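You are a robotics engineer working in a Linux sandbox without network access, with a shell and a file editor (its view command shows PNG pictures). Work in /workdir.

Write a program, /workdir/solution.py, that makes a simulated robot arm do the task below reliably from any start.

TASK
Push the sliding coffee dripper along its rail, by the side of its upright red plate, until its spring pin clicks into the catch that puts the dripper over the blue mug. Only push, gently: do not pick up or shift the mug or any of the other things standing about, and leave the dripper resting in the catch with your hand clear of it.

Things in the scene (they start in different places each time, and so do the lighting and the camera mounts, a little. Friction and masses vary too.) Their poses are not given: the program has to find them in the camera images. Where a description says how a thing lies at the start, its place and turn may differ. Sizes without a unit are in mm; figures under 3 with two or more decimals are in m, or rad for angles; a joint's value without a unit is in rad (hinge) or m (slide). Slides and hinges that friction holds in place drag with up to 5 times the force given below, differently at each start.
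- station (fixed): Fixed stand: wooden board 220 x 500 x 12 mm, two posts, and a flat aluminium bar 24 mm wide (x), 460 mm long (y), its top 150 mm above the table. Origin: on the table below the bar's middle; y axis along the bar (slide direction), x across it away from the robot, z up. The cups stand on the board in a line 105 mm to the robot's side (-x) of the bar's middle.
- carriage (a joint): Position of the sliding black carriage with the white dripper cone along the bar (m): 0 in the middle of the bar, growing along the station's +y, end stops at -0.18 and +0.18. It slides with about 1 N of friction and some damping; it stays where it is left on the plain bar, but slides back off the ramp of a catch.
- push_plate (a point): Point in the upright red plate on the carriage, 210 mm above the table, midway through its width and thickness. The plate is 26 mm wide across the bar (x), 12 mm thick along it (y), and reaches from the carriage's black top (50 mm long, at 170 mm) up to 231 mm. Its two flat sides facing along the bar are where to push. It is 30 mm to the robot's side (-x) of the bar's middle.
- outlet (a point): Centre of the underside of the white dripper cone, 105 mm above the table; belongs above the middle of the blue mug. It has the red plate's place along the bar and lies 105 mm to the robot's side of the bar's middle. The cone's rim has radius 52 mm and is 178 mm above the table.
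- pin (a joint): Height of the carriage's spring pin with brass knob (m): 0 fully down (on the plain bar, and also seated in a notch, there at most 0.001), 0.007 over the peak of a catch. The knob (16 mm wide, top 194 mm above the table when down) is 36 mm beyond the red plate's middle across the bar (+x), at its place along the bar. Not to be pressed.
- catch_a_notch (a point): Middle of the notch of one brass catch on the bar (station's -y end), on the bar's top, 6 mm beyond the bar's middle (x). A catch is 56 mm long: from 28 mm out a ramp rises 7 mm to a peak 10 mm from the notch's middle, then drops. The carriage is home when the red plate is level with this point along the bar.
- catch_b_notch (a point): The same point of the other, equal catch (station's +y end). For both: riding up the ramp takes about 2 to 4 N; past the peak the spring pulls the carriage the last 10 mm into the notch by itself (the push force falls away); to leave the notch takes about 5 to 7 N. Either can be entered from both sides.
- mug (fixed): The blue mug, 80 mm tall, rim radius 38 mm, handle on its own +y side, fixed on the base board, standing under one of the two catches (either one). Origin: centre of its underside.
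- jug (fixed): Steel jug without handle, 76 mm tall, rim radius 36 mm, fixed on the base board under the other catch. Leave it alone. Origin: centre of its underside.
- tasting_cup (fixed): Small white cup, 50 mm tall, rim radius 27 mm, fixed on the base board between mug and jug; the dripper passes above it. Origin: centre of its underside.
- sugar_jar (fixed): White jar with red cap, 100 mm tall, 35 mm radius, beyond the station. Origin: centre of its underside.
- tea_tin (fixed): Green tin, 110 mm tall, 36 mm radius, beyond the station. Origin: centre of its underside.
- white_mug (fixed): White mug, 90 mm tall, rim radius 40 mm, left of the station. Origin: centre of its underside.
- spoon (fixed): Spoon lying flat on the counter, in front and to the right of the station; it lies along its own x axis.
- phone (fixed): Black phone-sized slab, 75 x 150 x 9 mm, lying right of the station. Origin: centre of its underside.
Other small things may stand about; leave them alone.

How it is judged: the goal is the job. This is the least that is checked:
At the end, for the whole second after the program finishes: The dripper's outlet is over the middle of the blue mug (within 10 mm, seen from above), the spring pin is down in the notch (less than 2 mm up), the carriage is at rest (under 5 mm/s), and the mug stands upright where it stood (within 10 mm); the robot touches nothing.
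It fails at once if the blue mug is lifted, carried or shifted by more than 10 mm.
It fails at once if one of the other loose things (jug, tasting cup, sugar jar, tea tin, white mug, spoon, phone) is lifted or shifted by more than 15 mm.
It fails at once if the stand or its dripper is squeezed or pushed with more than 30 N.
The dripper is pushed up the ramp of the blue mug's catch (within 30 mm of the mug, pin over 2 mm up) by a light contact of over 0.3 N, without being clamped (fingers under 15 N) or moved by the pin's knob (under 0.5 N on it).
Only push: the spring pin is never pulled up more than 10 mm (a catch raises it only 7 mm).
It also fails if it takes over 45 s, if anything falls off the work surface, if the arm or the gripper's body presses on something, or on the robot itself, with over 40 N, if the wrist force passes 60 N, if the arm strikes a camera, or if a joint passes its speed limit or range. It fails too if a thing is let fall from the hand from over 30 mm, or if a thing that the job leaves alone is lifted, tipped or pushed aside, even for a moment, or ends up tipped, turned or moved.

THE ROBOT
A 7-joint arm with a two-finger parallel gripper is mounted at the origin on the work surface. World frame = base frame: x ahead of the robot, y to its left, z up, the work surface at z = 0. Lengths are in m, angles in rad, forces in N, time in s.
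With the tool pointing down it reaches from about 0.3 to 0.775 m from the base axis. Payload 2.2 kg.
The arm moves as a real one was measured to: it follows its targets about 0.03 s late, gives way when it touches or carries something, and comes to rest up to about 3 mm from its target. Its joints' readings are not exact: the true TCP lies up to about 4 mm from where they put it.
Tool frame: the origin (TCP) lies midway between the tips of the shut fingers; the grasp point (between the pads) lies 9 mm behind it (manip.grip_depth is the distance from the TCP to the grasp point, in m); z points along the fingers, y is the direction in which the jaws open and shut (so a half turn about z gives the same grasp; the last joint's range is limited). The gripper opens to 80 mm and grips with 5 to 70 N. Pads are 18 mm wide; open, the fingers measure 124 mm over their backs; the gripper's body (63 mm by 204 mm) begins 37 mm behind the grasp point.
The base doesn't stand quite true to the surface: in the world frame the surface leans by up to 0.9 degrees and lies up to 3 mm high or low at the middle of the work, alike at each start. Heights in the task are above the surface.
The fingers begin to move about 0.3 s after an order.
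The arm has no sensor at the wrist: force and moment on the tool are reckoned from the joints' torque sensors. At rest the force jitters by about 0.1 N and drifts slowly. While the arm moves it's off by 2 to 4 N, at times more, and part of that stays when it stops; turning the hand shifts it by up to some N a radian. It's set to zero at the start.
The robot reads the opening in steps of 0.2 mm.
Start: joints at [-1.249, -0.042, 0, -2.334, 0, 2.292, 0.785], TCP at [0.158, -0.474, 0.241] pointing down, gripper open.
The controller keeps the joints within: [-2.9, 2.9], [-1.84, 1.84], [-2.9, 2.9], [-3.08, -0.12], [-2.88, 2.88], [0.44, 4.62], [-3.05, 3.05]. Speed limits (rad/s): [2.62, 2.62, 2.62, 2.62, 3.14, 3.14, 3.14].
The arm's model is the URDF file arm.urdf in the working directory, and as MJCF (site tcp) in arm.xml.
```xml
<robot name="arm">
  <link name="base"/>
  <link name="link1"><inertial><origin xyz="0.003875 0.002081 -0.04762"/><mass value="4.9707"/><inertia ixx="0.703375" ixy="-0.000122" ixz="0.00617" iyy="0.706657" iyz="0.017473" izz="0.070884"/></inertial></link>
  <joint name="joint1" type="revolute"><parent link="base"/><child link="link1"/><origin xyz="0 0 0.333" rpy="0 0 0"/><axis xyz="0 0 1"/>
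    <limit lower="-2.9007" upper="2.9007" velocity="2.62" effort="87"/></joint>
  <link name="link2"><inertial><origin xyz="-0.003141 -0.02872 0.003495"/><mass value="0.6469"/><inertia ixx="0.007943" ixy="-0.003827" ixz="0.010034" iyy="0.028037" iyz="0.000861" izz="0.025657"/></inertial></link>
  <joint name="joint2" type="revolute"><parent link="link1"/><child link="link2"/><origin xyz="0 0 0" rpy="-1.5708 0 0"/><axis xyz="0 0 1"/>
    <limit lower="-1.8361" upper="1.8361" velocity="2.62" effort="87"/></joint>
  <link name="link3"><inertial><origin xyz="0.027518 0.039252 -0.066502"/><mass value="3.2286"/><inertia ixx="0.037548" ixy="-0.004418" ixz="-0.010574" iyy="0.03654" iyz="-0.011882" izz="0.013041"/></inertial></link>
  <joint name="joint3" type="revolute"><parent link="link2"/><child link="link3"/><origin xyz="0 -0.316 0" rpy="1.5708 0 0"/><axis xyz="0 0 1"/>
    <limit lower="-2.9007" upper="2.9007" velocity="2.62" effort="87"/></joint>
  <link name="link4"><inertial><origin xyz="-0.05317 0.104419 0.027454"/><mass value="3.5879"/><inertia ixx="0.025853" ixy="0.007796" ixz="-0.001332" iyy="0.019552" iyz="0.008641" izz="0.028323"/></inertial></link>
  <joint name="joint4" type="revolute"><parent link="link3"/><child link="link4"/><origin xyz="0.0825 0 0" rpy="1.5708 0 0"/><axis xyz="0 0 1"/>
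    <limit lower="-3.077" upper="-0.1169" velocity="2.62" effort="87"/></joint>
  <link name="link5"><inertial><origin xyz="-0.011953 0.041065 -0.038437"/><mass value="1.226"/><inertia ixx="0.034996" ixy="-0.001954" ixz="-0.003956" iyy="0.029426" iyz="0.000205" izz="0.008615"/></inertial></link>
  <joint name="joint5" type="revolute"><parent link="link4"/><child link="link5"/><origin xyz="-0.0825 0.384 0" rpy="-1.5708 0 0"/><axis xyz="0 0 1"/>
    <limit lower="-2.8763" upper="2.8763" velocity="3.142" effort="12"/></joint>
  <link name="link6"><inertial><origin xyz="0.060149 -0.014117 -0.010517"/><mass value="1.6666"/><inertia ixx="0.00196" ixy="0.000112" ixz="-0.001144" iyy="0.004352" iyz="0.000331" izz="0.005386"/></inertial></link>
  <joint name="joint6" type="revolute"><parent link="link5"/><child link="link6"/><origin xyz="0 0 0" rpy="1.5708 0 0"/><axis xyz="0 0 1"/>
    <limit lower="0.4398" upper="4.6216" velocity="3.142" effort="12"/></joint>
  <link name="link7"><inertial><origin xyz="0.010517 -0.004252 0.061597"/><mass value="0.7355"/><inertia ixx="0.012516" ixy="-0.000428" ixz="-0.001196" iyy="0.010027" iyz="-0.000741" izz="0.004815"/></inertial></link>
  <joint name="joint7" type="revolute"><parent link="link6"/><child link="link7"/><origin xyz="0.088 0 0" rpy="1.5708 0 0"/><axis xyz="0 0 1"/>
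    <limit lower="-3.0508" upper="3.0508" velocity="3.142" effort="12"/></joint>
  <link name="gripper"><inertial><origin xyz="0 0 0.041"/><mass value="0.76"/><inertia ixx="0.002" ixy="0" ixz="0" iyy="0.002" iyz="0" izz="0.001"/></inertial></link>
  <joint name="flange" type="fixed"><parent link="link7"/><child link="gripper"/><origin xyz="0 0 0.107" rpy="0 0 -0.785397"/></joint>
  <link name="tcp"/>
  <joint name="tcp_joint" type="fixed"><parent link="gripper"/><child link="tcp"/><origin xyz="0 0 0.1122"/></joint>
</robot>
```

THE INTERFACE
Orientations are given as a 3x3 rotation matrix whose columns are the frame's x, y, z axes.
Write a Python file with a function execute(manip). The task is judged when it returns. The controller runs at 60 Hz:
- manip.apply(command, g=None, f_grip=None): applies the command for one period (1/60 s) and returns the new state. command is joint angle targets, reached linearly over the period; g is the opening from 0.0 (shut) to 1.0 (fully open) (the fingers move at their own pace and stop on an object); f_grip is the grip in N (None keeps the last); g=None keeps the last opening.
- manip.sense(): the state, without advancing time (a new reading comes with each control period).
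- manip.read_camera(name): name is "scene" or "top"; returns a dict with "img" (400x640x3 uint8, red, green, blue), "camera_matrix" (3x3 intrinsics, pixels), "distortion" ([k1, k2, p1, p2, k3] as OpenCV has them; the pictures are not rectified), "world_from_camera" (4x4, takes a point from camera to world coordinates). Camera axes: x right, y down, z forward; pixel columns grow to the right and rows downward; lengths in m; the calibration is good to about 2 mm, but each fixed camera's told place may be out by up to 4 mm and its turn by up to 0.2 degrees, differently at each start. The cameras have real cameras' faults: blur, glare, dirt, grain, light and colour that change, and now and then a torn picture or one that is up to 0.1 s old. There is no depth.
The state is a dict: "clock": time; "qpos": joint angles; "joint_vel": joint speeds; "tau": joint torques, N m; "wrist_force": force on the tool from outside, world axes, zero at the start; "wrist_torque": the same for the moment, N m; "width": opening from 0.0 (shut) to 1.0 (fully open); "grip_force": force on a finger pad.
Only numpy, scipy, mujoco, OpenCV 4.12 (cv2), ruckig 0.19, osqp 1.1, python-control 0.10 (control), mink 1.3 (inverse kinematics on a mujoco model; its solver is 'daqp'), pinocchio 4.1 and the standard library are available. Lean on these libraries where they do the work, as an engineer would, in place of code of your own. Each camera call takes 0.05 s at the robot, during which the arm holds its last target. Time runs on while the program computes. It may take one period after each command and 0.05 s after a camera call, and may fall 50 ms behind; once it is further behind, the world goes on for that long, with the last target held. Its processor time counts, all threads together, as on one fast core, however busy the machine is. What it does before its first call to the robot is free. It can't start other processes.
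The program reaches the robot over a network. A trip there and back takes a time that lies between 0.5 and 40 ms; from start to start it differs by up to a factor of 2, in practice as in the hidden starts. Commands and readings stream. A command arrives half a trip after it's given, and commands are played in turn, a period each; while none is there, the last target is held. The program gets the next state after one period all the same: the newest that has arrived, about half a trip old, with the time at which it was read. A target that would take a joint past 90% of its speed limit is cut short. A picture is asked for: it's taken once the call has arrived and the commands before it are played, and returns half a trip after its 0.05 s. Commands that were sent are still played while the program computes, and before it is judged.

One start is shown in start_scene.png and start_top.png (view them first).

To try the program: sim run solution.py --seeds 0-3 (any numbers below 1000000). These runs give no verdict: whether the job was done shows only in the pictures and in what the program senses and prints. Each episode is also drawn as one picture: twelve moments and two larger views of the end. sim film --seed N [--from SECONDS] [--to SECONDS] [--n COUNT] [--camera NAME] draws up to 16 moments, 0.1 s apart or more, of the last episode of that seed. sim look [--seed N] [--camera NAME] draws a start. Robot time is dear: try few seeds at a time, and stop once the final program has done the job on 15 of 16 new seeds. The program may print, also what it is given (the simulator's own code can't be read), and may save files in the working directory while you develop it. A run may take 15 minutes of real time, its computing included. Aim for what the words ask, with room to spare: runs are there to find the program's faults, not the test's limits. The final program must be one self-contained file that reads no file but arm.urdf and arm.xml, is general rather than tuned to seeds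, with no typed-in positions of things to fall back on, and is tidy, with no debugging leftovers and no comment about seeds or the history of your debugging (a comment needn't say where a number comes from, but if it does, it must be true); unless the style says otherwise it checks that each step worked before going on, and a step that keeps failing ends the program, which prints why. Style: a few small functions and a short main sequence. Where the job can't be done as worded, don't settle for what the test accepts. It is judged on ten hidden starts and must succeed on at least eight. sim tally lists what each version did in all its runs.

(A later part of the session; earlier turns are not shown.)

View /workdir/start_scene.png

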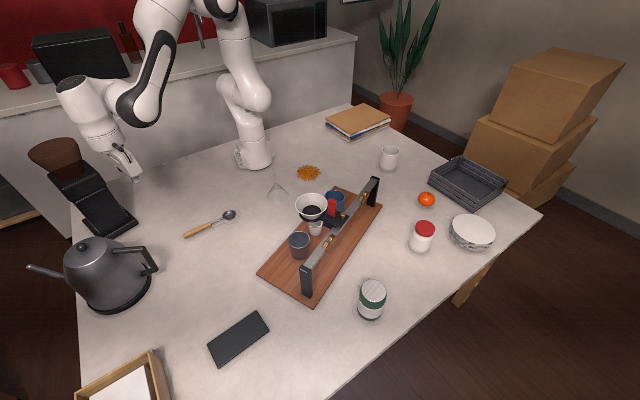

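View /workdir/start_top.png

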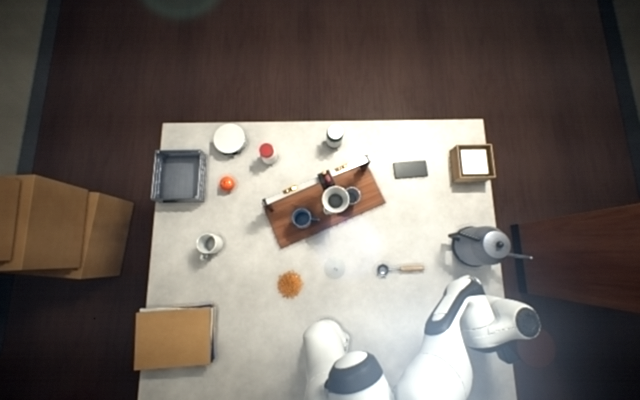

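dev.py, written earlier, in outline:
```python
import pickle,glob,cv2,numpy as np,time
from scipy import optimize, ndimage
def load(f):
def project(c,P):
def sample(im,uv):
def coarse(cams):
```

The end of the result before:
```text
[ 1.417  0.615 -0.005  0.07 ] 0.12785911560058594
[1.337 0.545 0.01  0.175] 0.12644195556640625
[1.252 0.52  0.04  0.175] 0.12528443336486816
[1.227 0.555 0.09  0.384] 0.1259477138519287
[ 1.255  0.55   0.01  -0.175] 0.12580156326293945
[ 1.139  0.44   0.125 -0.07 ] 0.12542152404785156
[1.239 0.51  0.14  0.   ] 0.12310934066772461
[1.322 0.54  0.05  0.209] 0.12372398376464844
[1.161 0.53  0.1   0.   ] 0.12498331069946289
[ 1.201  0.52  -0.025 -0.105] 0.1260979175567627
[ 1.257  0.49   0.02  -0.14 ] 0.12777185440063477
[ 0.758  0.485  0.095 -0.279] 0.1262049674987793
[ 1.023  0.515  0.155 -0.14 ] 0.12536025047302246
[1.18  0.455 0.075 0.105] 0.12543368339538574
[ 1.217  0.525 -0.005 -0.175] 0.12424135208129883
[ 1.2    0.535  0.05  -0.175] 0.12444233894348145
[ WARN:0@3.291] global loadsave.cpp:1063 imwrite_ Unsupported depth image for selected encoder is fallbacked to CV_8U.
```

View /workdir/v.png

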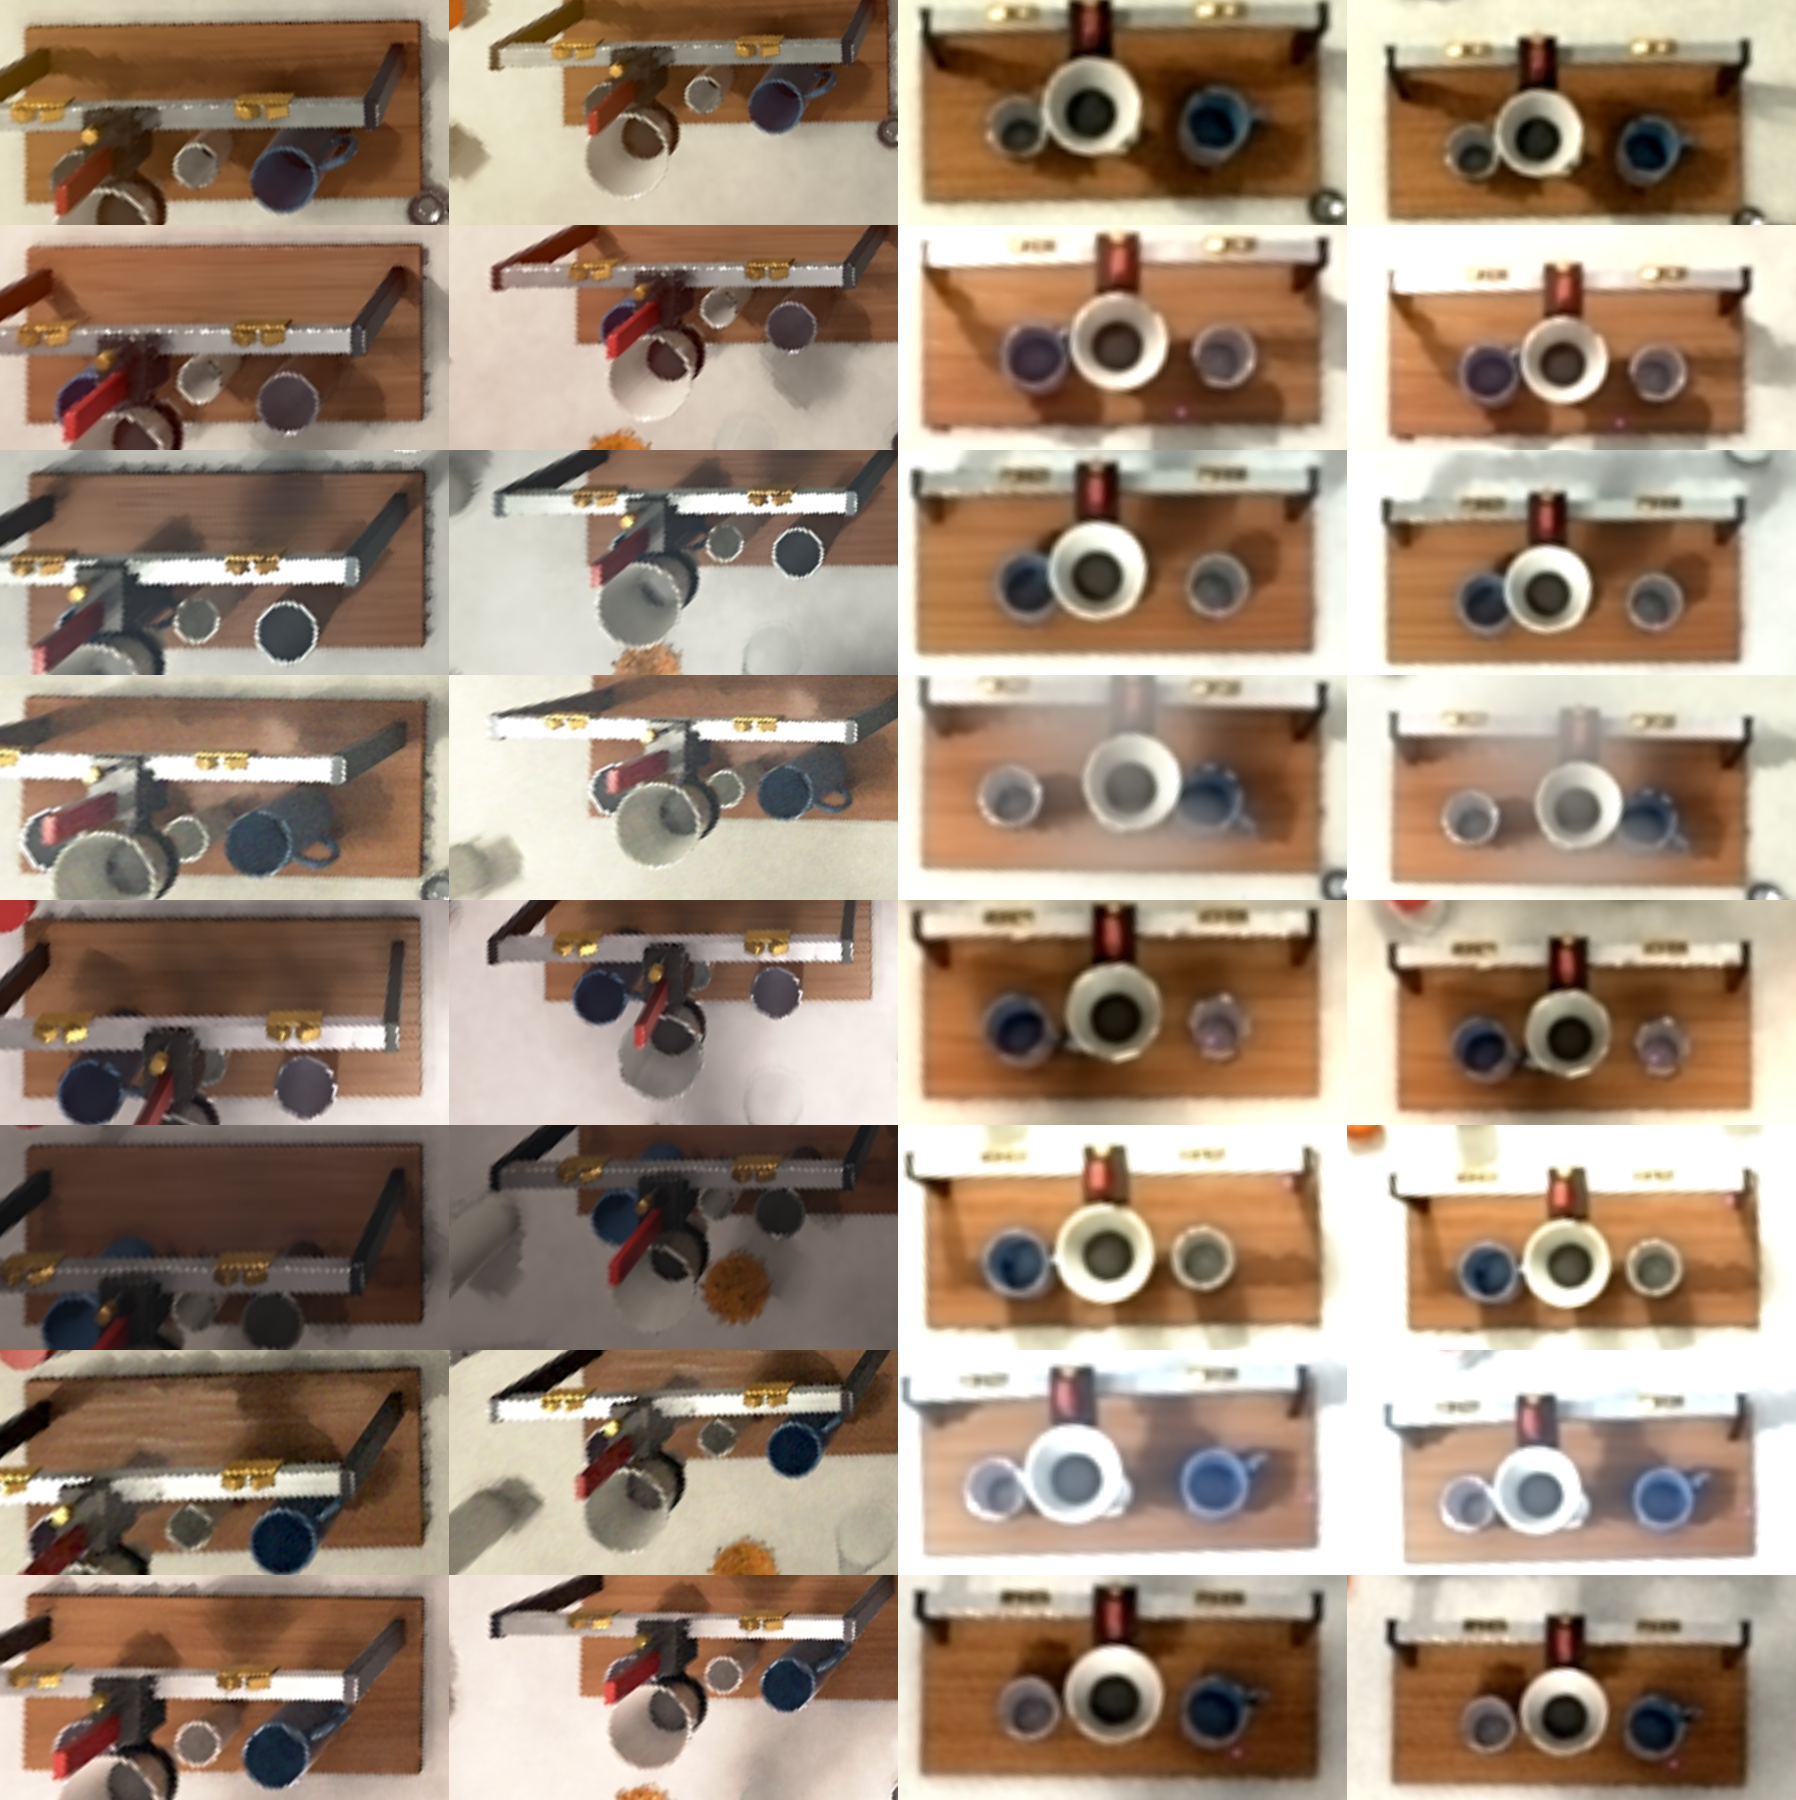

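```bash
cd /workdir; cat > z.py <<'E'
from dev import *
t=[]
for i in (4,14):
    c=load(fs[i])[0];b=coarse(load(fs[i]))
    u,v=project(c,np.array([b[1],b[2],.1])).astype(int)
    t.append(cv2.resize(c['img'][v-55:v+65,u-80:u+105,::-1].astype(np.uint8),None,fx=8,fy=8,interpolation=cv2.INTER_CUBIC))
cv2.imwrite('v.png',np.vstack(t))
E
python3 z.py
```

View /workdir/v.png

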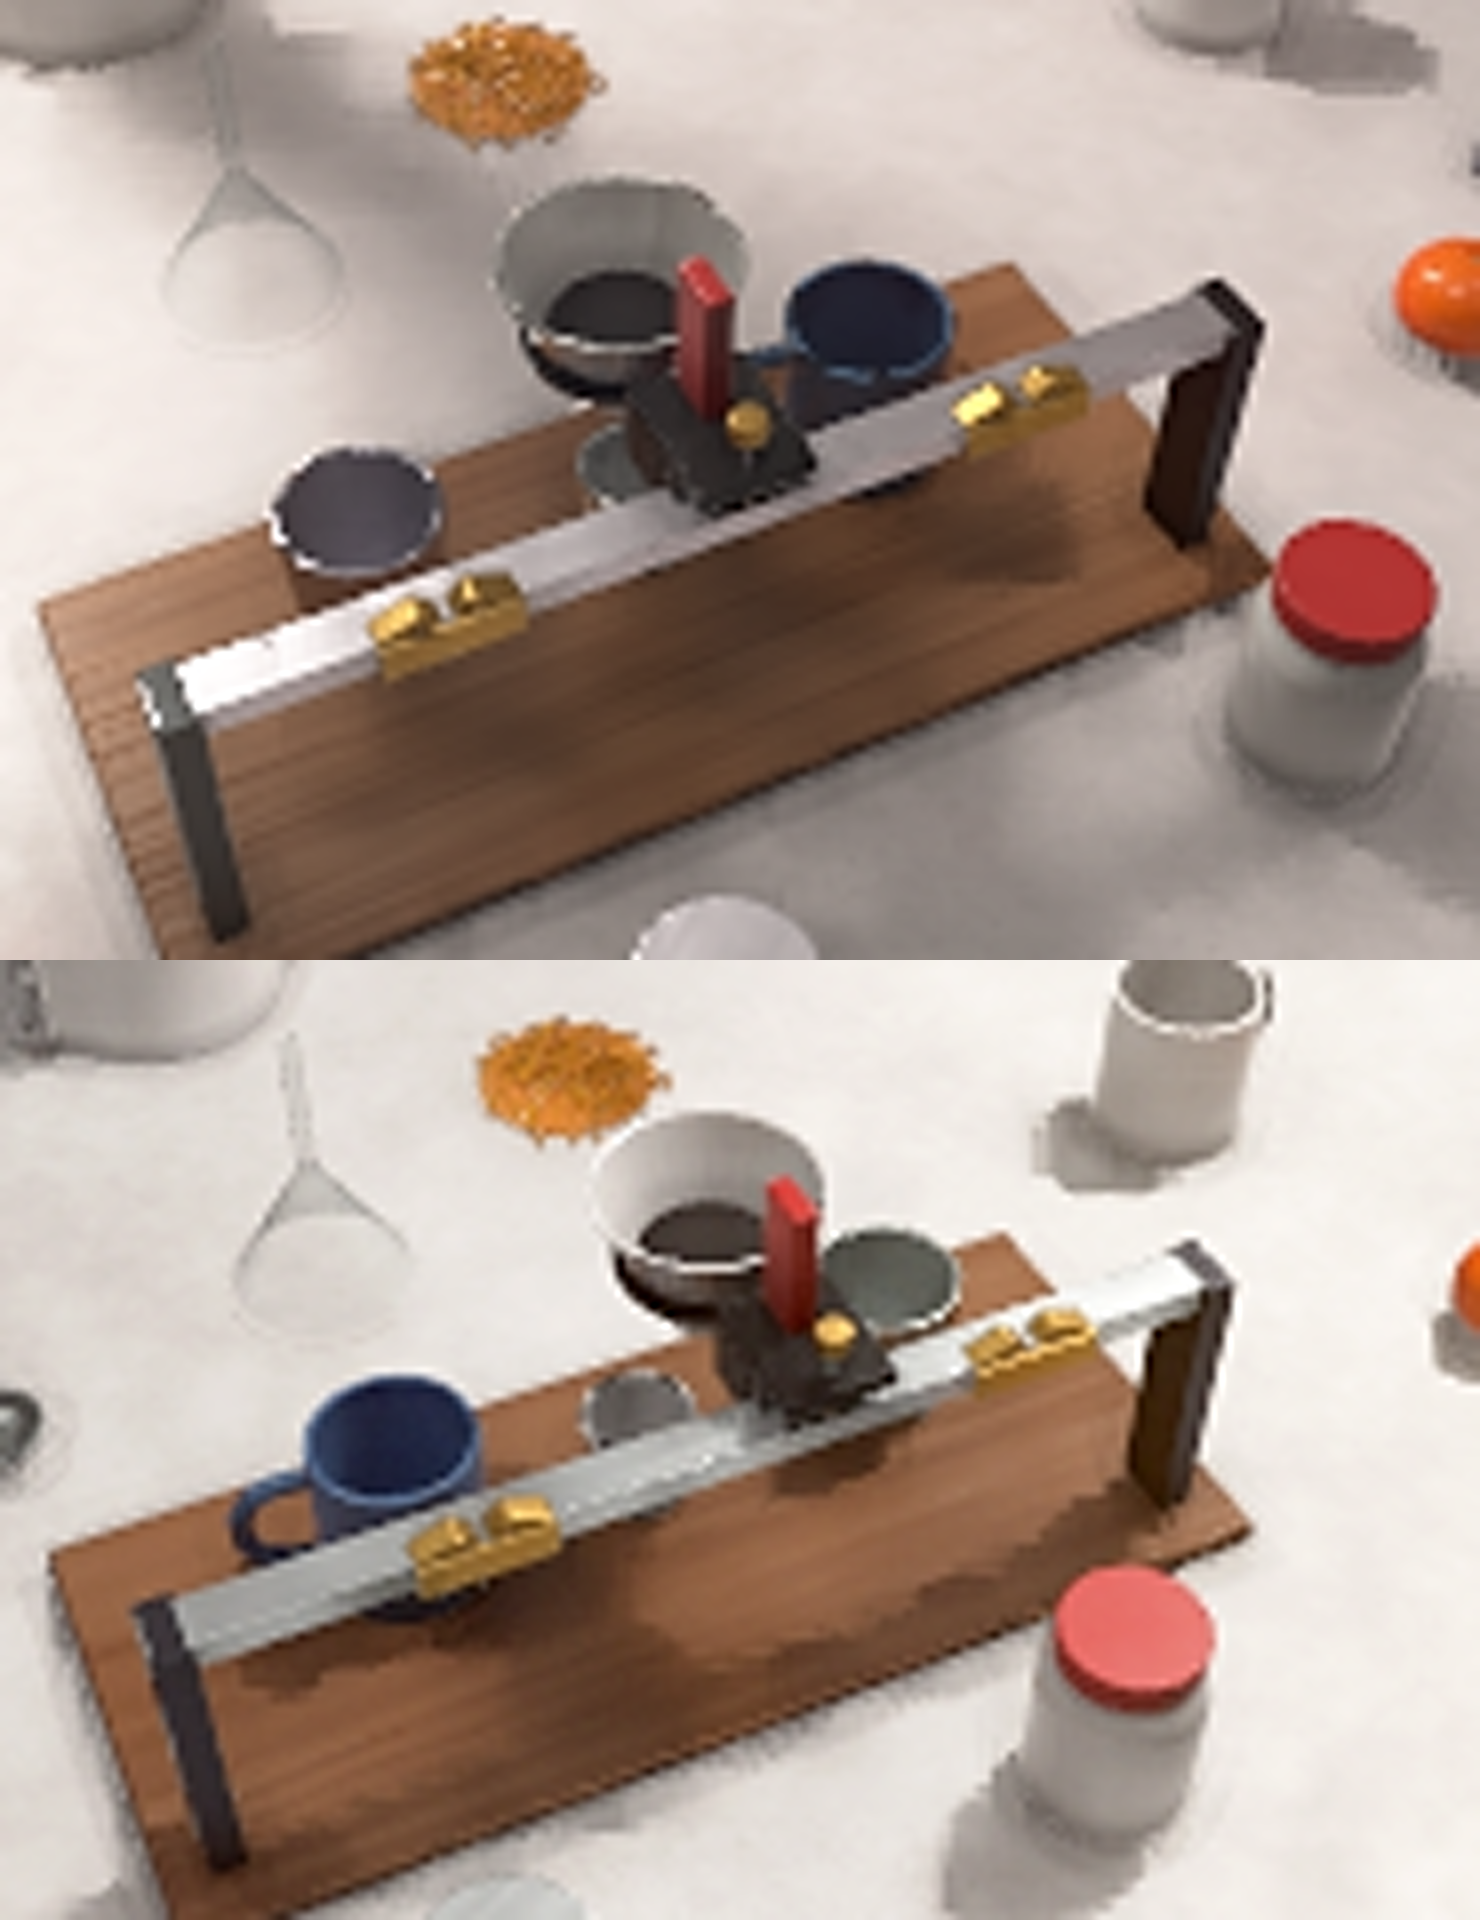

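```bash
cd /workdir; cat > fine.py <<'E'
from dev import *
import itertools
from scipy.spatial.transform import Rotation
def box(c,s): return np.array(c)+np.array(list(itertools.product((-.5,.5),repeat=3)))*s
def boxes(g):
    bx,py,pw,pt,ph,bt=g
    return [box((bx,0,.006),(.22,.5,.012)),box((0,0,.15-bt/2),(.024,.46,bt))]+[box((0,s*py,(ph+.012)/2),(pw,pt,ph-.012)) for s in(-1,1)]
def W(p,L): return L@Rotation.from_euler('xyz',[p[4],p[5],p[3]]).as_matrix().T+p[:3]
def outline(c,p,B,hulls=None):
    pts=[];nor=[];H=[]
    for k,b in enumerate(B):
        uv=project(c,W(p,b))
        if hulls is None:
            h=cv2.convexHull(uv.astype(np.float32),returnPoints=False)[:,0]
            H.append([(i,j,int(np.linalg.norm(uv[i]-uv[j])/1.5)) for i,j in zip(h,np.roll(h,1))])
        else:H.append(hulls[k])
        for i,j,n in H[-1]:
            if n<1: continue
            t=(np.arange(n)[:,None]+.5)/n;pts.append(b[i]+t*(b[j]-b[i]))
            d=uv[j]-uv[i];nor.append(np.tile([d[1],-d[0]]/np.linalg.norm(d),(n,1)))
    return np.vstack(pts),np.vstack(nor),H
def score(c,im,p,sh,pts,nor,d):
    uv=project(c,W(p,pts))+sh
    a=ndi(im,uv+d*nor)-ndi(im,uv-d*nor)
    return np.tanh(np.linalg.norm(a,axis=1)/60).sum()
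def ndi(im,uv):
    i=np.floor(uv).astype(int);f=uv-i;x,y=i.T;fx,fy=f[:,:1],f[:,1:]
    return (im[y,x]*(1-fx)+im[y,x+1]*fx)*(1-fy)+(im[y+1,x]*(1-fx)+im[y+1,x+1]*fx)*fy
def score(c,im,p,sh,pts,nor,d):
    uv=project(c,W(p,pts))+sh
    a=ndi(im,uv+d*nor)-ndi(im,uv-d*nor)
    return np.sqrt(np.linalg.norm(a,axis=1)+10).sum()
U=np.array([.003,.003,.003,.015,.015,.015,1,1,1,1])
def fit(cams,g,q0,stages=(2.,1.,.7)):
    q=q0/U
    for s in stages:
        ims=[cv2.GaussianBlur(c['img'],(0,0),s) for c in cams]
        O=[outline(c,q*U,boxes(g)) for c in cams]
        def cost(q):
            p=q*U
            return -sum(score(c,im,p,p[6+2*k:8+2*k],o[0],o[1],s) for k,(c,im,o) in enumerate(zip(cams,ims,O)))+5*(q[[2,4,5,6,7,8,9]]**2).sum()
        q=optimize.minimize(cost,q,method='L-BFGS-B',options=dict(eps=.02,maxiter=25)).x
    return q*U
def draw(c,p,sh,B,z=5):
    u,v=project(c,W(p,np.array([-.07,0,.08]))).astype(int)
    im=cv2.resize(c['img'][v-60:v+60,u-90:u+90,::-1].astype(np.uint8),None,fx=z,fy=z,interpolation=cv2.INTER_CUBIC)
    for uv in project(c,W(p,outline(c,p,B)[0]))+sh:
        cv2.circle(im,tuple(np.round((uv-[u-90,v-60]+.5)*z-.5).astype(int)),1,(0,255,0),-1)
    return im
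if __name__=='__main__':
    np.set_printoptions(precision=4,suppress=True,linewidth=150)
    g=np.array([-.075,.232,.03,.012,.153,.012]);C=[load(f) for f in fs];Q=[]
    for cams in C:
        b=coarse(cams);Q.append(np.r_[b[1]-g[0]*np.cos(b[3]),b[2]-g[0]*np.sin(b[3]),0,b[3],np.zeros(6)])
    for it in range(5):
        t=time.time();Q=[fit(c,g,q,(2.,1.,.7) if it<2 else (.7,)) for c,q in zip(C,Q)];print((time.time()-t)/16)
        D=[(c,cv2.GaussianBlur(c['img'],(0,0),.7),q,q[6+2*k:8+2*k],outline(c,q,boxes(g))[2]) for cams,q in zip(C,Q) for k,c in enumerate(cams)]
        def cost(x):
            return -sum(score(c,im,q,sh,*outline(c,q,boxes(x/1000),H)[:2],.7) for c,im,q,sh,H in D)
        g=optimize.minimize(cost,g*1000,method='L-BFGS-B',options=dict(eps=.05,maxiter=15)).x/1000;print(g)
    print(np.array(Q));print(np.mean(Q,0))
    cv2.imwrite('v.png',np.vstack([np.hstack([draw(c,Q[i],Q[i][6+2*k:8+2*k],boxes(g)) for k,c in enumerate(C[i])]) for i in (4,11,14)]))
E
python3 fine.py
```

View /workdir/v.png

```text
0.65770223736763
[-0.0743  0.2227  0.0284  0.0157  0.1499  0.0117]
0.7902518212795258
[-0.0737  0.2219  0.0293  0.0136  0.1497  0.0113]
0.20688031613826752
[-0.0732  0.2218  0.0294  0.0135  0.1496  0.011 ]
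0.18762224912643433
[-0.0729  0.2218  0.0294  0.0135  0.1496  0.011 ]
0.1820637434720993
[-0.0726  0.2218  0.0294  0.0135  0.1496  0.0109]
[[ 0.6843  0.0046 -0.0031  0.0867 -0.0061  0.0055 -0.1497 -0.071   0.1044 -0.9162]
 [ 0.615   0.0248 -0.0025  0.186  -0.0091  0.0036  0.4084  0.227   0.0337 -0.303 ]
 [ 0.5885  0.0557 -0.0016  0.1793 -0.0046 -0.0089 -0.1068  0.9574 -1.2815  0.464 ]
 [ 0.6247  0.1171  0.0021  0.3702 -0.0061 -0.0066 -0.2475 -0.465  -0.557  -0.773 ]
 [ 0.6253  0.0002 -0.0036 -0.1691 -0.0035 -0.0035  0.0875 -0.6337  0.1654  0.1077]
 [ 0.5107  0.1202 -0.0039 -0.0591 -0.0094 -0.0011  0.9035 -0.6389 -0.0845  0.0675]
 [ 0.5799  0.1456 -0.0055  0.0299 -0.0079 -0.0068 -0.086  -0.905  -0.1889  0.0549]
 [ 0.6113  0.0679 -0.0026  0.2011 -0.0087 -0.0039  0.3221 -0.0982  0.1823  0.5209]
 [ 0.6001  0.1046 -0.005  -0.0062 -0.007  -0.0017  0.286   0.7319 -0.0598  0.1407]
 [ 0.5951 -0.0283 -0.0013 -0.0951 -0.005  -0.011   0.3037 -0.3112  0.402   0.5296]
 [ 0.5596  0.0155 -0.0068 -0.1297 -0.0103 -0.0139 -0.6561 -1.9644  0.2167 -0.9535]
 [ 0.5499  0.0829 -0.0044 -0.2599 -0.0137  0.0017  0.0295 -0.0871 -0.237   0.0343]
 [ 0.5801  0.1504 -0.0061 -0.1342 -0.0103 -0.0004  0.1905  0.5681 -0.6173  0.0134]
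 [ 0.5271  0.081  -0.0029  0.0867  0.0002  0.0072 -0.0249  0.2422 -0.1959 -0.0509]
 [ 0.5936 -0.0156 -0.0019 -0.1664 -0.0119 -0.0023 -0.2753  0.0628 -0.0917 -0.888 ]
 [ 0.6042  0.0381 -0.0033 -0.1828 -0.0049  0.0035  0.0267  0.3467 -0.5871  0.1208]]
[ 0.5906  0.0603 -0.0033 -0.0039 -0.0074 -0.0024  0.0632 -0.1274 -0.1748 -0.1144]
```

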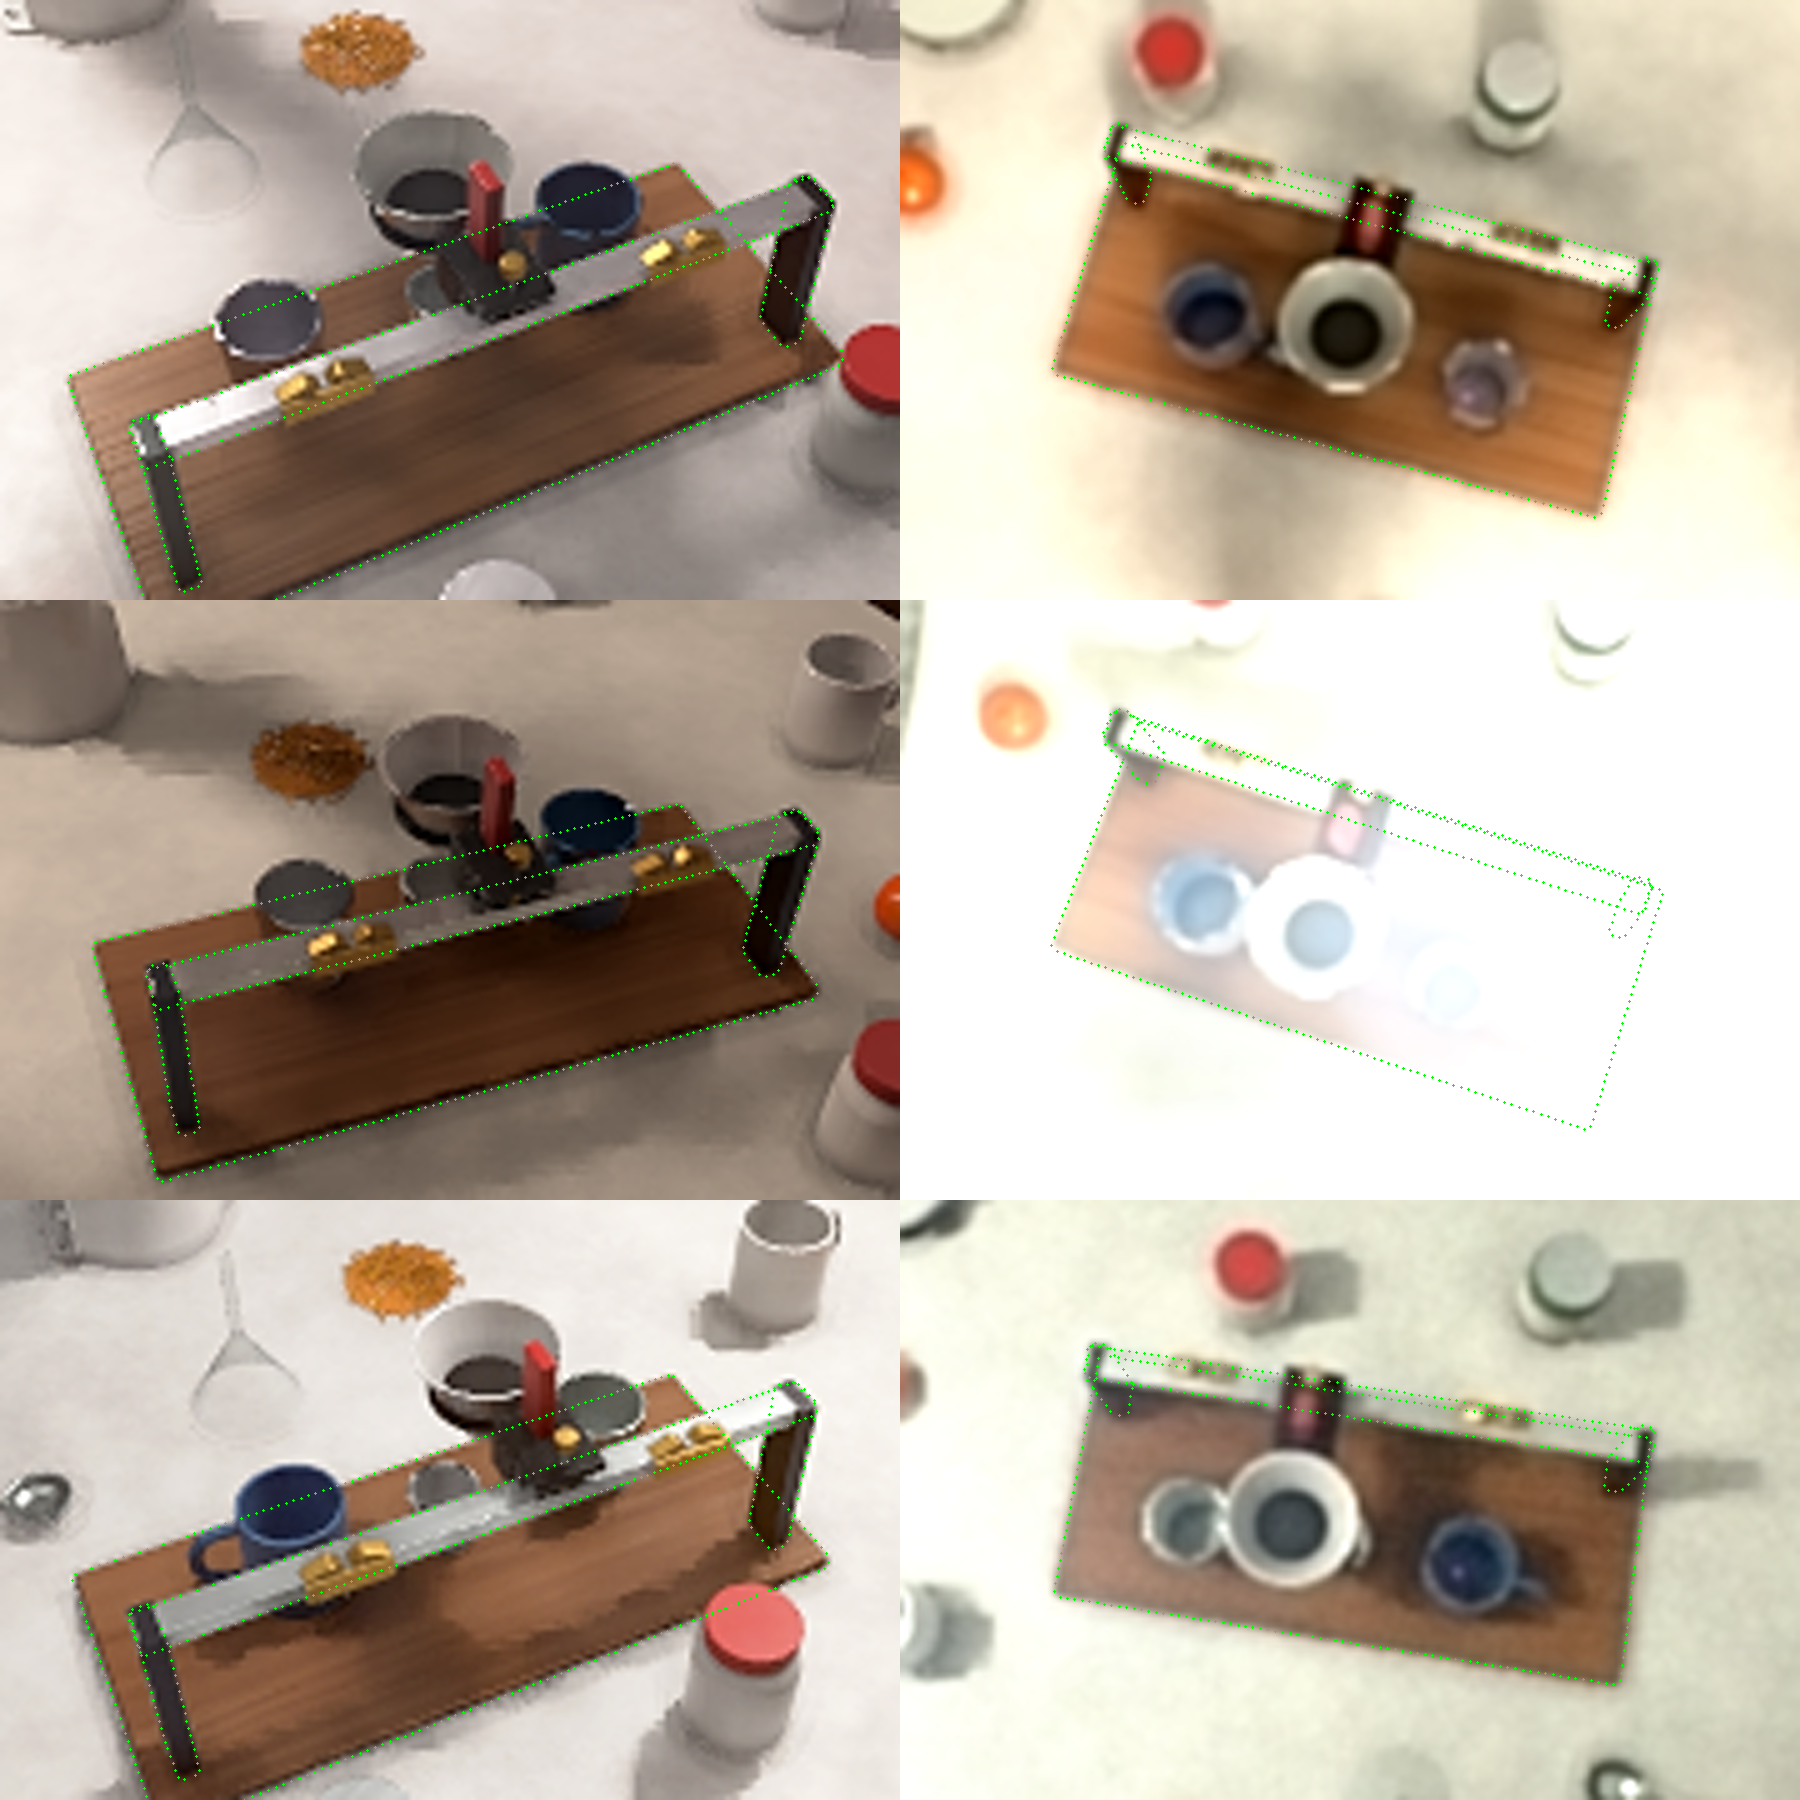

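```bash
cd /workdir; cat > along.py <<'E'
from fine import *
np.set_printoptions(precision=1,suppress=True,linewidth=170)
g=np.array([-.071,.222,.03,.014,.15,.011]);C=[load(f) for f in fs]
try: Q=pickle.load(open('Q.pkl','rb'))
except:
  Q=[]
  for cams in C:
    b=coarse(cams);Q.append(fit(cams,g,np.r_[b[1]-g[0]*np.cos(b[3]),b[2]-g[0]*np.sin(b[3]),0,b[3],np.zeros(6)]))
  pickle.dump(Q,open('Q.pkl','wb'))
S=np.arange(-.19,.19,.0005)
def ring(x,z,r):
    a=np.linspace(0,2*np.pi,24,endpoint=False);return np.c_[x+r*np.cos(a),r*np.sin(a),z+0*a]
def scan(c,p,sh,B,im,d=1.):
    pts,nor,_=outline(c,p,[B])
    uv=project(c,W(p,pts+S[:,None,None]*[0,1,0]))+sh
    im=cv2.GaussianBlur(im,(0,0),.6)
    a=sample(im,uv-d*nor)-sample(im,uv+d*nor)
    return a.mean(1) if a.ndim==2 else np.sqrt(np.linalg.norm(a,axis=2)).mean(1)
def pk(v,m=True): 
    k=np.where(m,v,-9).argmax();return S[k]*1000,v[k]*100
tiles=[]
for i,(cams,p) in enumerate(zip(C,Q)):
    out=[]
    for k,c in enumerate(cams):
        sh=p[6+2*k:8+2*k];R,G,B=np.log(c['img']+10).transpose(2,0,1)
        red=np.clip(R-2*G+B,.0,.6)+0; yel=np.clip(G-B,-.2,.8); blue=B-R
        pl=scan(c,p,sh,box((-.03,0,.2005),(.026,.012,.061)),R-2*G+B)
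        ca=scan(c,p,sh,box((.007,0,.146),(.012,.056,.014)),2*G-R-B)
        mu=scan(c,p,sh,ring(-.105,.092,.038),blue)
        mr=scan(c,p,sh,ring(-.105,.092,.038),c['img'])
        co=scan(c,p,sh,ring(-.105,.178,.052),c['img'])
        out.append(np.r_[pk(pl),pk(co)[0],pk(ca,S<0),pk(ca,S>0),pk(mu),pk(mr,S<-.08)[0],pk(mr,S>.08)[0]])
        print(i,out[-1])
E
python3 along.py
```

```text
0 [  26.    13.    33.5 -166.     7.2  186.    35.5   88.5   20.1 -103.5  149. ]
0 [  13.    31.8   39.5   -2.     7.4   45.5   10.   -47.5   16.2 -114.5  116. ]
1 [-100.    11.4    5.  -177.5    4.7   46.     2.5  134.5   21.7 -120.5  102. ]
1 [-190.     5.1    8.   -60.5    0.7  160.     0.6 -190.    10.3 -118.    97.5]
2 [ -18.5    6.1   16.   -59.    -1.3  163.5   -1.7  135.5    6.8 -122.5  134.5]
2 [  -2.5   14.1   20.5  -62.    -1.    32.5   -0.7 -190.    10.4 -117.5   96. ]
3 [  40.     3.2  -13.5 -160.     1.3   73.5    0.3  -33.     7.9  -99.   119. ]
3 [  13.5    0.6  -10.    -1.     0.4    0.     0.4 -190.    12.5 -105.   130.5]
4 [  21.    14.3   -1.5 -176.     3.4   64.     1.4   63.     9.4 -113.   120.5]
4 [  24.5   36.7   -0.5   -7.     7.9   37.5    8.4  189.5   10.3 -121.5  123.5]
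5 [  33.5   20.    -3.5 -159.5   -1.   178.5    1.9   58.    16.3 -100.   112.5]
5 [ 175.5   13.     2.5  -48.     1.8   61.5    1.1  189.5   18.  -102.   106. ]
6 [  -1.5   11.5   30.5 -179.     4.9   78.     3.3  153.    16.6 -121.5  128. ]
6 [  63.5    5.1   36.5  -80.5   -1.3  189.5   -0.2  189.5    3.6 -117.5  141.5]
7 [ -38.     9.7   -0.5 -168.5    2.9   48.5    4.2  135.5   18.7 -113.   103. ]
7 [ -20.    23.8    4.   -30.5   10.6   12.5    9.8 -190.    22.3 -117.5   99. ]
8 [   2.    17.5  -23.5 -178.     0.    60.5   -0.6   57.    25.3 -123.   115. ]
8 [  -2.5   28.5  -29.5  -35.     4.1    9.     8.1  189.5   28.3 -120.5  119. ]
9 [ -36.     6.8  -18.   -72.5   -0.1  189.5    0.2   53.     9.4 -128.5  132. ]
9 [ -41.    21.4  -15.   -52.     7.   187.     0.2  189.5   11.6 -110.5  131. ]
10 [  62.    18.7   34.5  -46.5    1.8   60.     7.7 -178.    18.9 -102.5  108. ]
10 [  64.5    5.7   34.   -46.5    1.2  173.5    0.2 -190.     6.8 -101.5  105. ]
11 [  28.5   17.5    7.5  -45.5    2.3    0.    -2.    50.5   17.3 -101.   121. ]
11 [ 39.    1.4  12.5 -41.5   0.2  68.    0.5 189.5   5.7 -90.  128. ]
12 [  71.5   11.    45.5 -182.    -0.8  179.    -0.5  -55.5   12.4 -122.5  128. ]
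12 [ 147.    16.2   10.5 -189.5    4.7  179.     8.9  -63.5   29.5 -118.5  106. ]
13 [ -10.5   19.9  -38.  -172.5    6.6   64.     7.4   41.5   20.6 -117.5  122. ]
13 [ -16.5    4.2  -42.  -173.5    0.3  184.5    0.9  189.5    9.6 -116.5  127. ]
14 [  69.    13.9   41.   -46.     1.4  189.5    3.6  111.    16.5 -104.   131. ]
14 [  71.     6.3   46.  -189.5   -0.6  189.    -1.5 -190.     4.4 -104.5  135. ]
15 [  52.5   20.3   30.  -185.    -0.3   78.5    2.5  101.    18.3 -132.   134.5]
15 [ 184.     7.7   24.5  -70.5    0.6   97.5    0.5  189.5    9.4 -131.   124. ]
```

```bash
cd /workdir; sed -i 's/d=uv\[j\]-uv\[i\];nor/d=uv[j]-uv[i];d=d*np.sign(np.dot([d[1],-d[0]],uv[i]-uv.mean(0)));nor/' fine.py; python3 along.py; python3 -c "
import cv2,numpy as np
print(cv2.convexHull(np.float32([[0,0],[1,0],[1,1],[0,1]]),returnPoints=False).T,cv2.convexHull(np.float32([[0,0],[0,1],[1,1],[1,0]]),returnPoints=False).T)"
```

```text
0 [  38.    15.7   33.5 -107.5   13.3  123.    16.8 -109.    30.9 -103.5  149. ]
0 [  25.5   66.2   39.5  -11.     7.4  106.5    7.9 -118.    62.9 -114.5  116. ]
1 [   8.    48.4    5.  -118.    17.5  108.    16.1 -121.    29.9 -120.5  102. ]
1 [   0.    14.8    8.  -116.5    3.7  103.5    5.  -117.    34.  -118.    97.5]
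2 [  20.5   29.    16.  -115.5   10.2  107.5    9.5 -123.5   16.4 -122.5  134.5]
2 [   9.5   33.7   20.5 -118.5    6.3  101.5    6.5 -119.    30.6 -117.5   96. ]
3 [ -10.5   27.3  -13.5  -98.    14.1  127.5   15.1 -103.5   26.9  -99.   119. ]
3 [-190.     3.8  -10.  -102.5    3.2  137.5    2.1 -109.5   19.6 -105.   130.5]
4 [  -0.5   44.8   -1.5 -120.5   16.2  122.    18.5  120.5   34.8 -113.   120.5]
4 [  11.    51.6   -0.5 -121.     8.5  119.     8.8 -120.    34.6 -121.5  123.5]
5 [   1.    69.1   -3.5 -102.    13.8  120.    14.1  122.    49.4 -100.   112.5]
5 [   1.5   19.7    2.5 -104.5   11.     1.    10.1 -102.    41.6 -102.   106. ]
6 [  35.5   49.7   30.5 -121.5   19.4  144.5   21.3 -120.5   65.3 -121.5  128. ]
6 [  27.    11.4   36.5 -118.5    4.4  137.5    5.6 -127.    21.1 -117.5  141.5]
7 [   3.    65.8   -0.5 -109.5   14.5  105.    14.1 -115.    54.  -113.   103. ]
7 [  -8.5   41.1    4.  -113.5    7.   103.     8.2 -119.5   53.8 -117.5   99. ]
8 [ -28.    74.7  -23.5 -121.5   15.8  115.    14.4  116.    58.3 -123.   115. ]
8 [ -16.5   52.9  -29.5 -123.5   10.6  115.    10.3  118.    65.3 -120.5  119. ]
9 [ -15.    24.1  -18.  -130.    17.3  139.    15.5 -128.5   23.7 -128.5  132. ]
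9 [ -28.5   38.   -15.    -0.5    4.9    4.     7.2  123.    43.3 -110.5  131. ]
10 [  36.    61.9   34.5 -103.5   22.9  116.5   29.5 -103.    61.  -102.5  108. ]
10 [  26.5    9.8   34.  -103.     5.3  115.5    7.8 -109.    25.8 -101.5  105. ]
11 [   6.5   60.3    7.5 -103.    20.2  122.    18.2  122.    66.8 -101.   121. ]
11 [  1.5   3.5  12.5  -0.5   1.7 126.5   5.1 128.   10.8 -90.  128. ]
12 [  40.5   43.9   45.5 -124.    10.3  120.     4.3 -124.5   40.2 -122.5  128. ]
12 [  38.     9.9   10.5   -1.     0.2  118.5    1.  -127.5   20.3 -118.5  106. ]
13 [ -41.5   68.9  -38.  -116.5   19.4  120.    18.9  121.    41.9 -117.5  122. ]
13 [ -33.5   10.7  -42.  -115.5    6.5  118.5    5.6  127.    24.1 -116.5  127. ]
14 [  43.    49.2   41.  -101.5   18.6  136.5   18.9 -103.5   40.8 -104.   131. ]
14 [  35.    14.8   46.  -101.5    6.    45.     6.3 -111.5   28.3 -104.5  135. ]
15 [  25.5   77.9   30.  -128.    13.9  134.    16.6  135.    66.6 -132.   134.5]
15 [  31.5   14.2   24.5 -126.     8.    31.     3.8 -130.5   33.2 -131.   124. ]
[[0 1 2 3]] [[3 2 1 0]]
```

```bash
cd /workdir; python3 - <<'E'
s=open('along.py').read()
s=s[:s.index('tiles=[]')]+'''
for i,(cams,p) in enumerate(zip(C,Q)):
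    out=[];PL=[];CA=[];bl=[]
    for k,c in enumerate(cams):
        sh=p[6+2*k:8+2*k];im=c['img']
        N=im/(cv2.GaussianBlur(im.mean(2),(0,0),3)[...,None]+20)
        R,G,B=N.transpose(2,0,1)
        pl=scan(c,p,sh,box((-.03,0,.2005),(.026,.012,.061)),R-2*G+B)
        ca=scan(c,p,sh,box((.007,0,.146),(.012,.056,.014)),R+G-2*B)
        ca2=scan(c,p,sh,box((.007,0,.146),(.012,.056,.014)),G-B)
        PL.append(pl);CA.append(ca2)
        out.append(np.r_[pk(pl),pk(ca,S<-.05),pk(ca,S>.05),pk(ca2,S<-.05),pk(ca2,S>.05)])
        print(i,out[-1])
    n=[pk(sum(CA),S<-.05)[0],pk(sum(CA),S>.05)[0]]
    for k,c in enumerate(cams):
        R,G,B=np.log(c['img']+10).transpose(2,0,1)
        bl.append([np.median(sample(B-R,(project(c,W(p,np.vstack([ring(-.105,.09,r) for r in(.015,.025,.035)])+[0,y/1000,0]))+p[6+2*k:8+2*k])[None]))*100 for y in n])
    print('     ',pk(sum(PL))[0],n,np.array(bl).ravel())
'''
open('along2.py','w').write(s)
E
python3 along2.py
```

```text
0 [  37.    29.2 -108.5   39.5  126.5   33.7 -108.5   16.   126.5   13.7]
0 [  36.    17.1 -124.5    3.4  108.5    2.3 -106.     1.9  107.5    1.4]
      37.0000000000002 [np.float64(-108.49999999999993), np.float64(126.50000000000028)] [ -1.5 -80.9  68.8 -34. ]
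1 [   7.5   55.  -117.5   36.   108.    35.7 -117.5   14.6  108.    14.5]
1 [   4.    14.2 -137.5    5.5  102.    23.  -137.5    1.7  102.     8.4]
      7.000000000000172 [np.float64(-117.49999999999994), np.float64(106.00000000000026)] [-14.7 -66.  -21.9 -11.3]
2 [  20.5   21.4 -115.5   30.7  107.5   30.9 -115.5   12.2  107.5   11.6]
2 [  19.    18.  -116.     4.3  102.5    3.7 -116.5    1.8  102.5    1.6]
      20.500000000000185 [np.float64(-115.99999999999994), np.float64(107.50000000000026)] [ 10.7 -11.2 -16.2   6.2]
3 [-11.   23.5 -98.   26.2 143.   32.3 -97.   12.5 142.5  15.2]
3 [ -10.5    2.3 -100.     4.8  138.5    6.1 -100.     2.   138.5    2.4]
      -10.999999999999844 [np.float64(-96.99999999999991), np.float64(142.50000000000028)] [ 28.   -8.   11.  -15.2]
4 [   0.5   39.2 -120.5   34.8  122.    35.4 -120.5   14.6  122.    16.7]
4 [  -1.5   19.1 -122.     5.1  116.5    4.1 -120.     2.   116.5    1.9]
      1.6653345369377348e-13 [np.float64(-120.49999999999994), np.float64(122.00000000000027)] [ -1.6  25.4 -32.3   9.8]
5 [   1.    57.1 -102.5   33.9  122.    38.1 -102.5   13.6  122.    14.9]
5 [   1.5   20.1 -104.5   27.1  117.5   23.5 -104.5   11.8  117.5    9.8]
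      1.0000000000001674 [np.float64(-102.49999999999993), np.float64(120.50000000000027)] [ -5.7  51.6 -28.6  30.4]
6 [  34.5   35.5 -118.5   36.2  143.5   37.3 -118.5   14.8  143.5   16.2]
6 [  36.5   13.3 -117.     6.9  139.    10.2 -117.     3.3  139.     4.8]
      35.0000000000002 [np.float64(-118.49999999999994), np.float64(142.00000000000028)] [ 93.4 -50.1  53.2   5.2]
7 [   3.    46.2 -109.5   27.2  110.5   22.7 -109.5   11.2  110.5   10.1]
7 [   4.    19.7 -110.5    3.1  102.     2.8 -110.5    1.4  101.5    1.3]
      3.000000000000169 [np.float64(-109.49999999999993), np.float64(110.50000000000027)] [ 62.5 -74.7  44.6 -19.2]
8 [ -28.    59.4 -119.5   28.5  120.5   30.5 -119.5   13.2  120.5   12.6]
8 [ -26.    26.8 -124.5    3.9  113.5    5.8 -123.5    1.6  113.5    2.3]
      -27.999999999999858 [np.float64(-119.49999999999994), np.float64(120.50000000000027)] [  6.7  75.4 -17.4  27. ]
9 [ -14.5   18.2 -128.5   37.7  139.5   33.6 -128.5   16.1  139.5   14.6]
9 [ -17.    18.4 -128.5    7.2  134.     7.6 -128.5    2.6  133.     2.7]
      -14.999999999999847 [np.float64(-128.49999999999994), np.float64(139.50000000000028)] [ 9.6 24.9 -9.2 44.2]
10 [  36.5   42.9 -103.    35.9  116.    38.1 -103.    15.4  116.    16.9]
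10 [  38.    11.3 -103.    18.2  116.    16.7 -103.     7.2  116.     7.8]
      36.5000000000002 [np.float64(-102.99999999999993), np.float64(116.00000000000027)] [ 72.1 -18.4  32.3  -0.3]
11 [   7.    47.8 -102.5   43.4  123.5   39.  -102.5   17.7  123.5   16.2]
11 [  2.5   3.4 -50.5   0.  126.5  14.9 -59.5   0.  126.5   6.3]
      7.000000000000172 [np.float64(-102.49999999999993), np.float64(123.50000000000027)] [-11.1  84.1   0.9  19.4]
12 [  40.5   37.  -124.    27.1  133.    25.2 -124.    10.4  133.     8.7]
12 [155.    4.7 -78.    4.8  62.5   8.7 -74.5   2.  100.5   1.9]
      40.0000000000002 [np.float64(-123.99999999999994), np.float64(133.50000000000028)] [ 54.4 -24.1   2.9 -31.5]
13 [ -42.    73.4 -113.    50.8  124.5   46.4 -112.5   19.6  126.5   18.2]
13 [ -41.    12.2 -115.    18.4  120.    11.6 -114.5    7.6  120.     4.6]
      -41.49999999999987 [np.float64(-113.49999999999993), np.float64(123.50000000000027)] [-18.9  35.4  -3.5  36.1]
14 [  43.5   46.5 -102.5   49.9  136.    37.7 -102.5   19.7  136.5   15.5]
14 [ 45.   15.5 -99.    7.  138.5   5.5 -99.    2.8 138.5   2.2]
      43.500000000000206 [np.float64(-102.49999999999993), np.float64(136.50000000000028)] [51.1 -9.2 39.  -1.6]
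15 [  25.5   65.3 -128.5   32.4  138.5   40.1 -128.5   13.   138.5   15.7]
15 [  26.5   13.6 -128.    21.6  151.5   11.  -126.     9.2  151.5    3.3]
      25.50000000000019 [np.float64(-127.99999999999994), np.float64(138.50000000000028)] [ -0.5  62.8 -15.   20.4]
```

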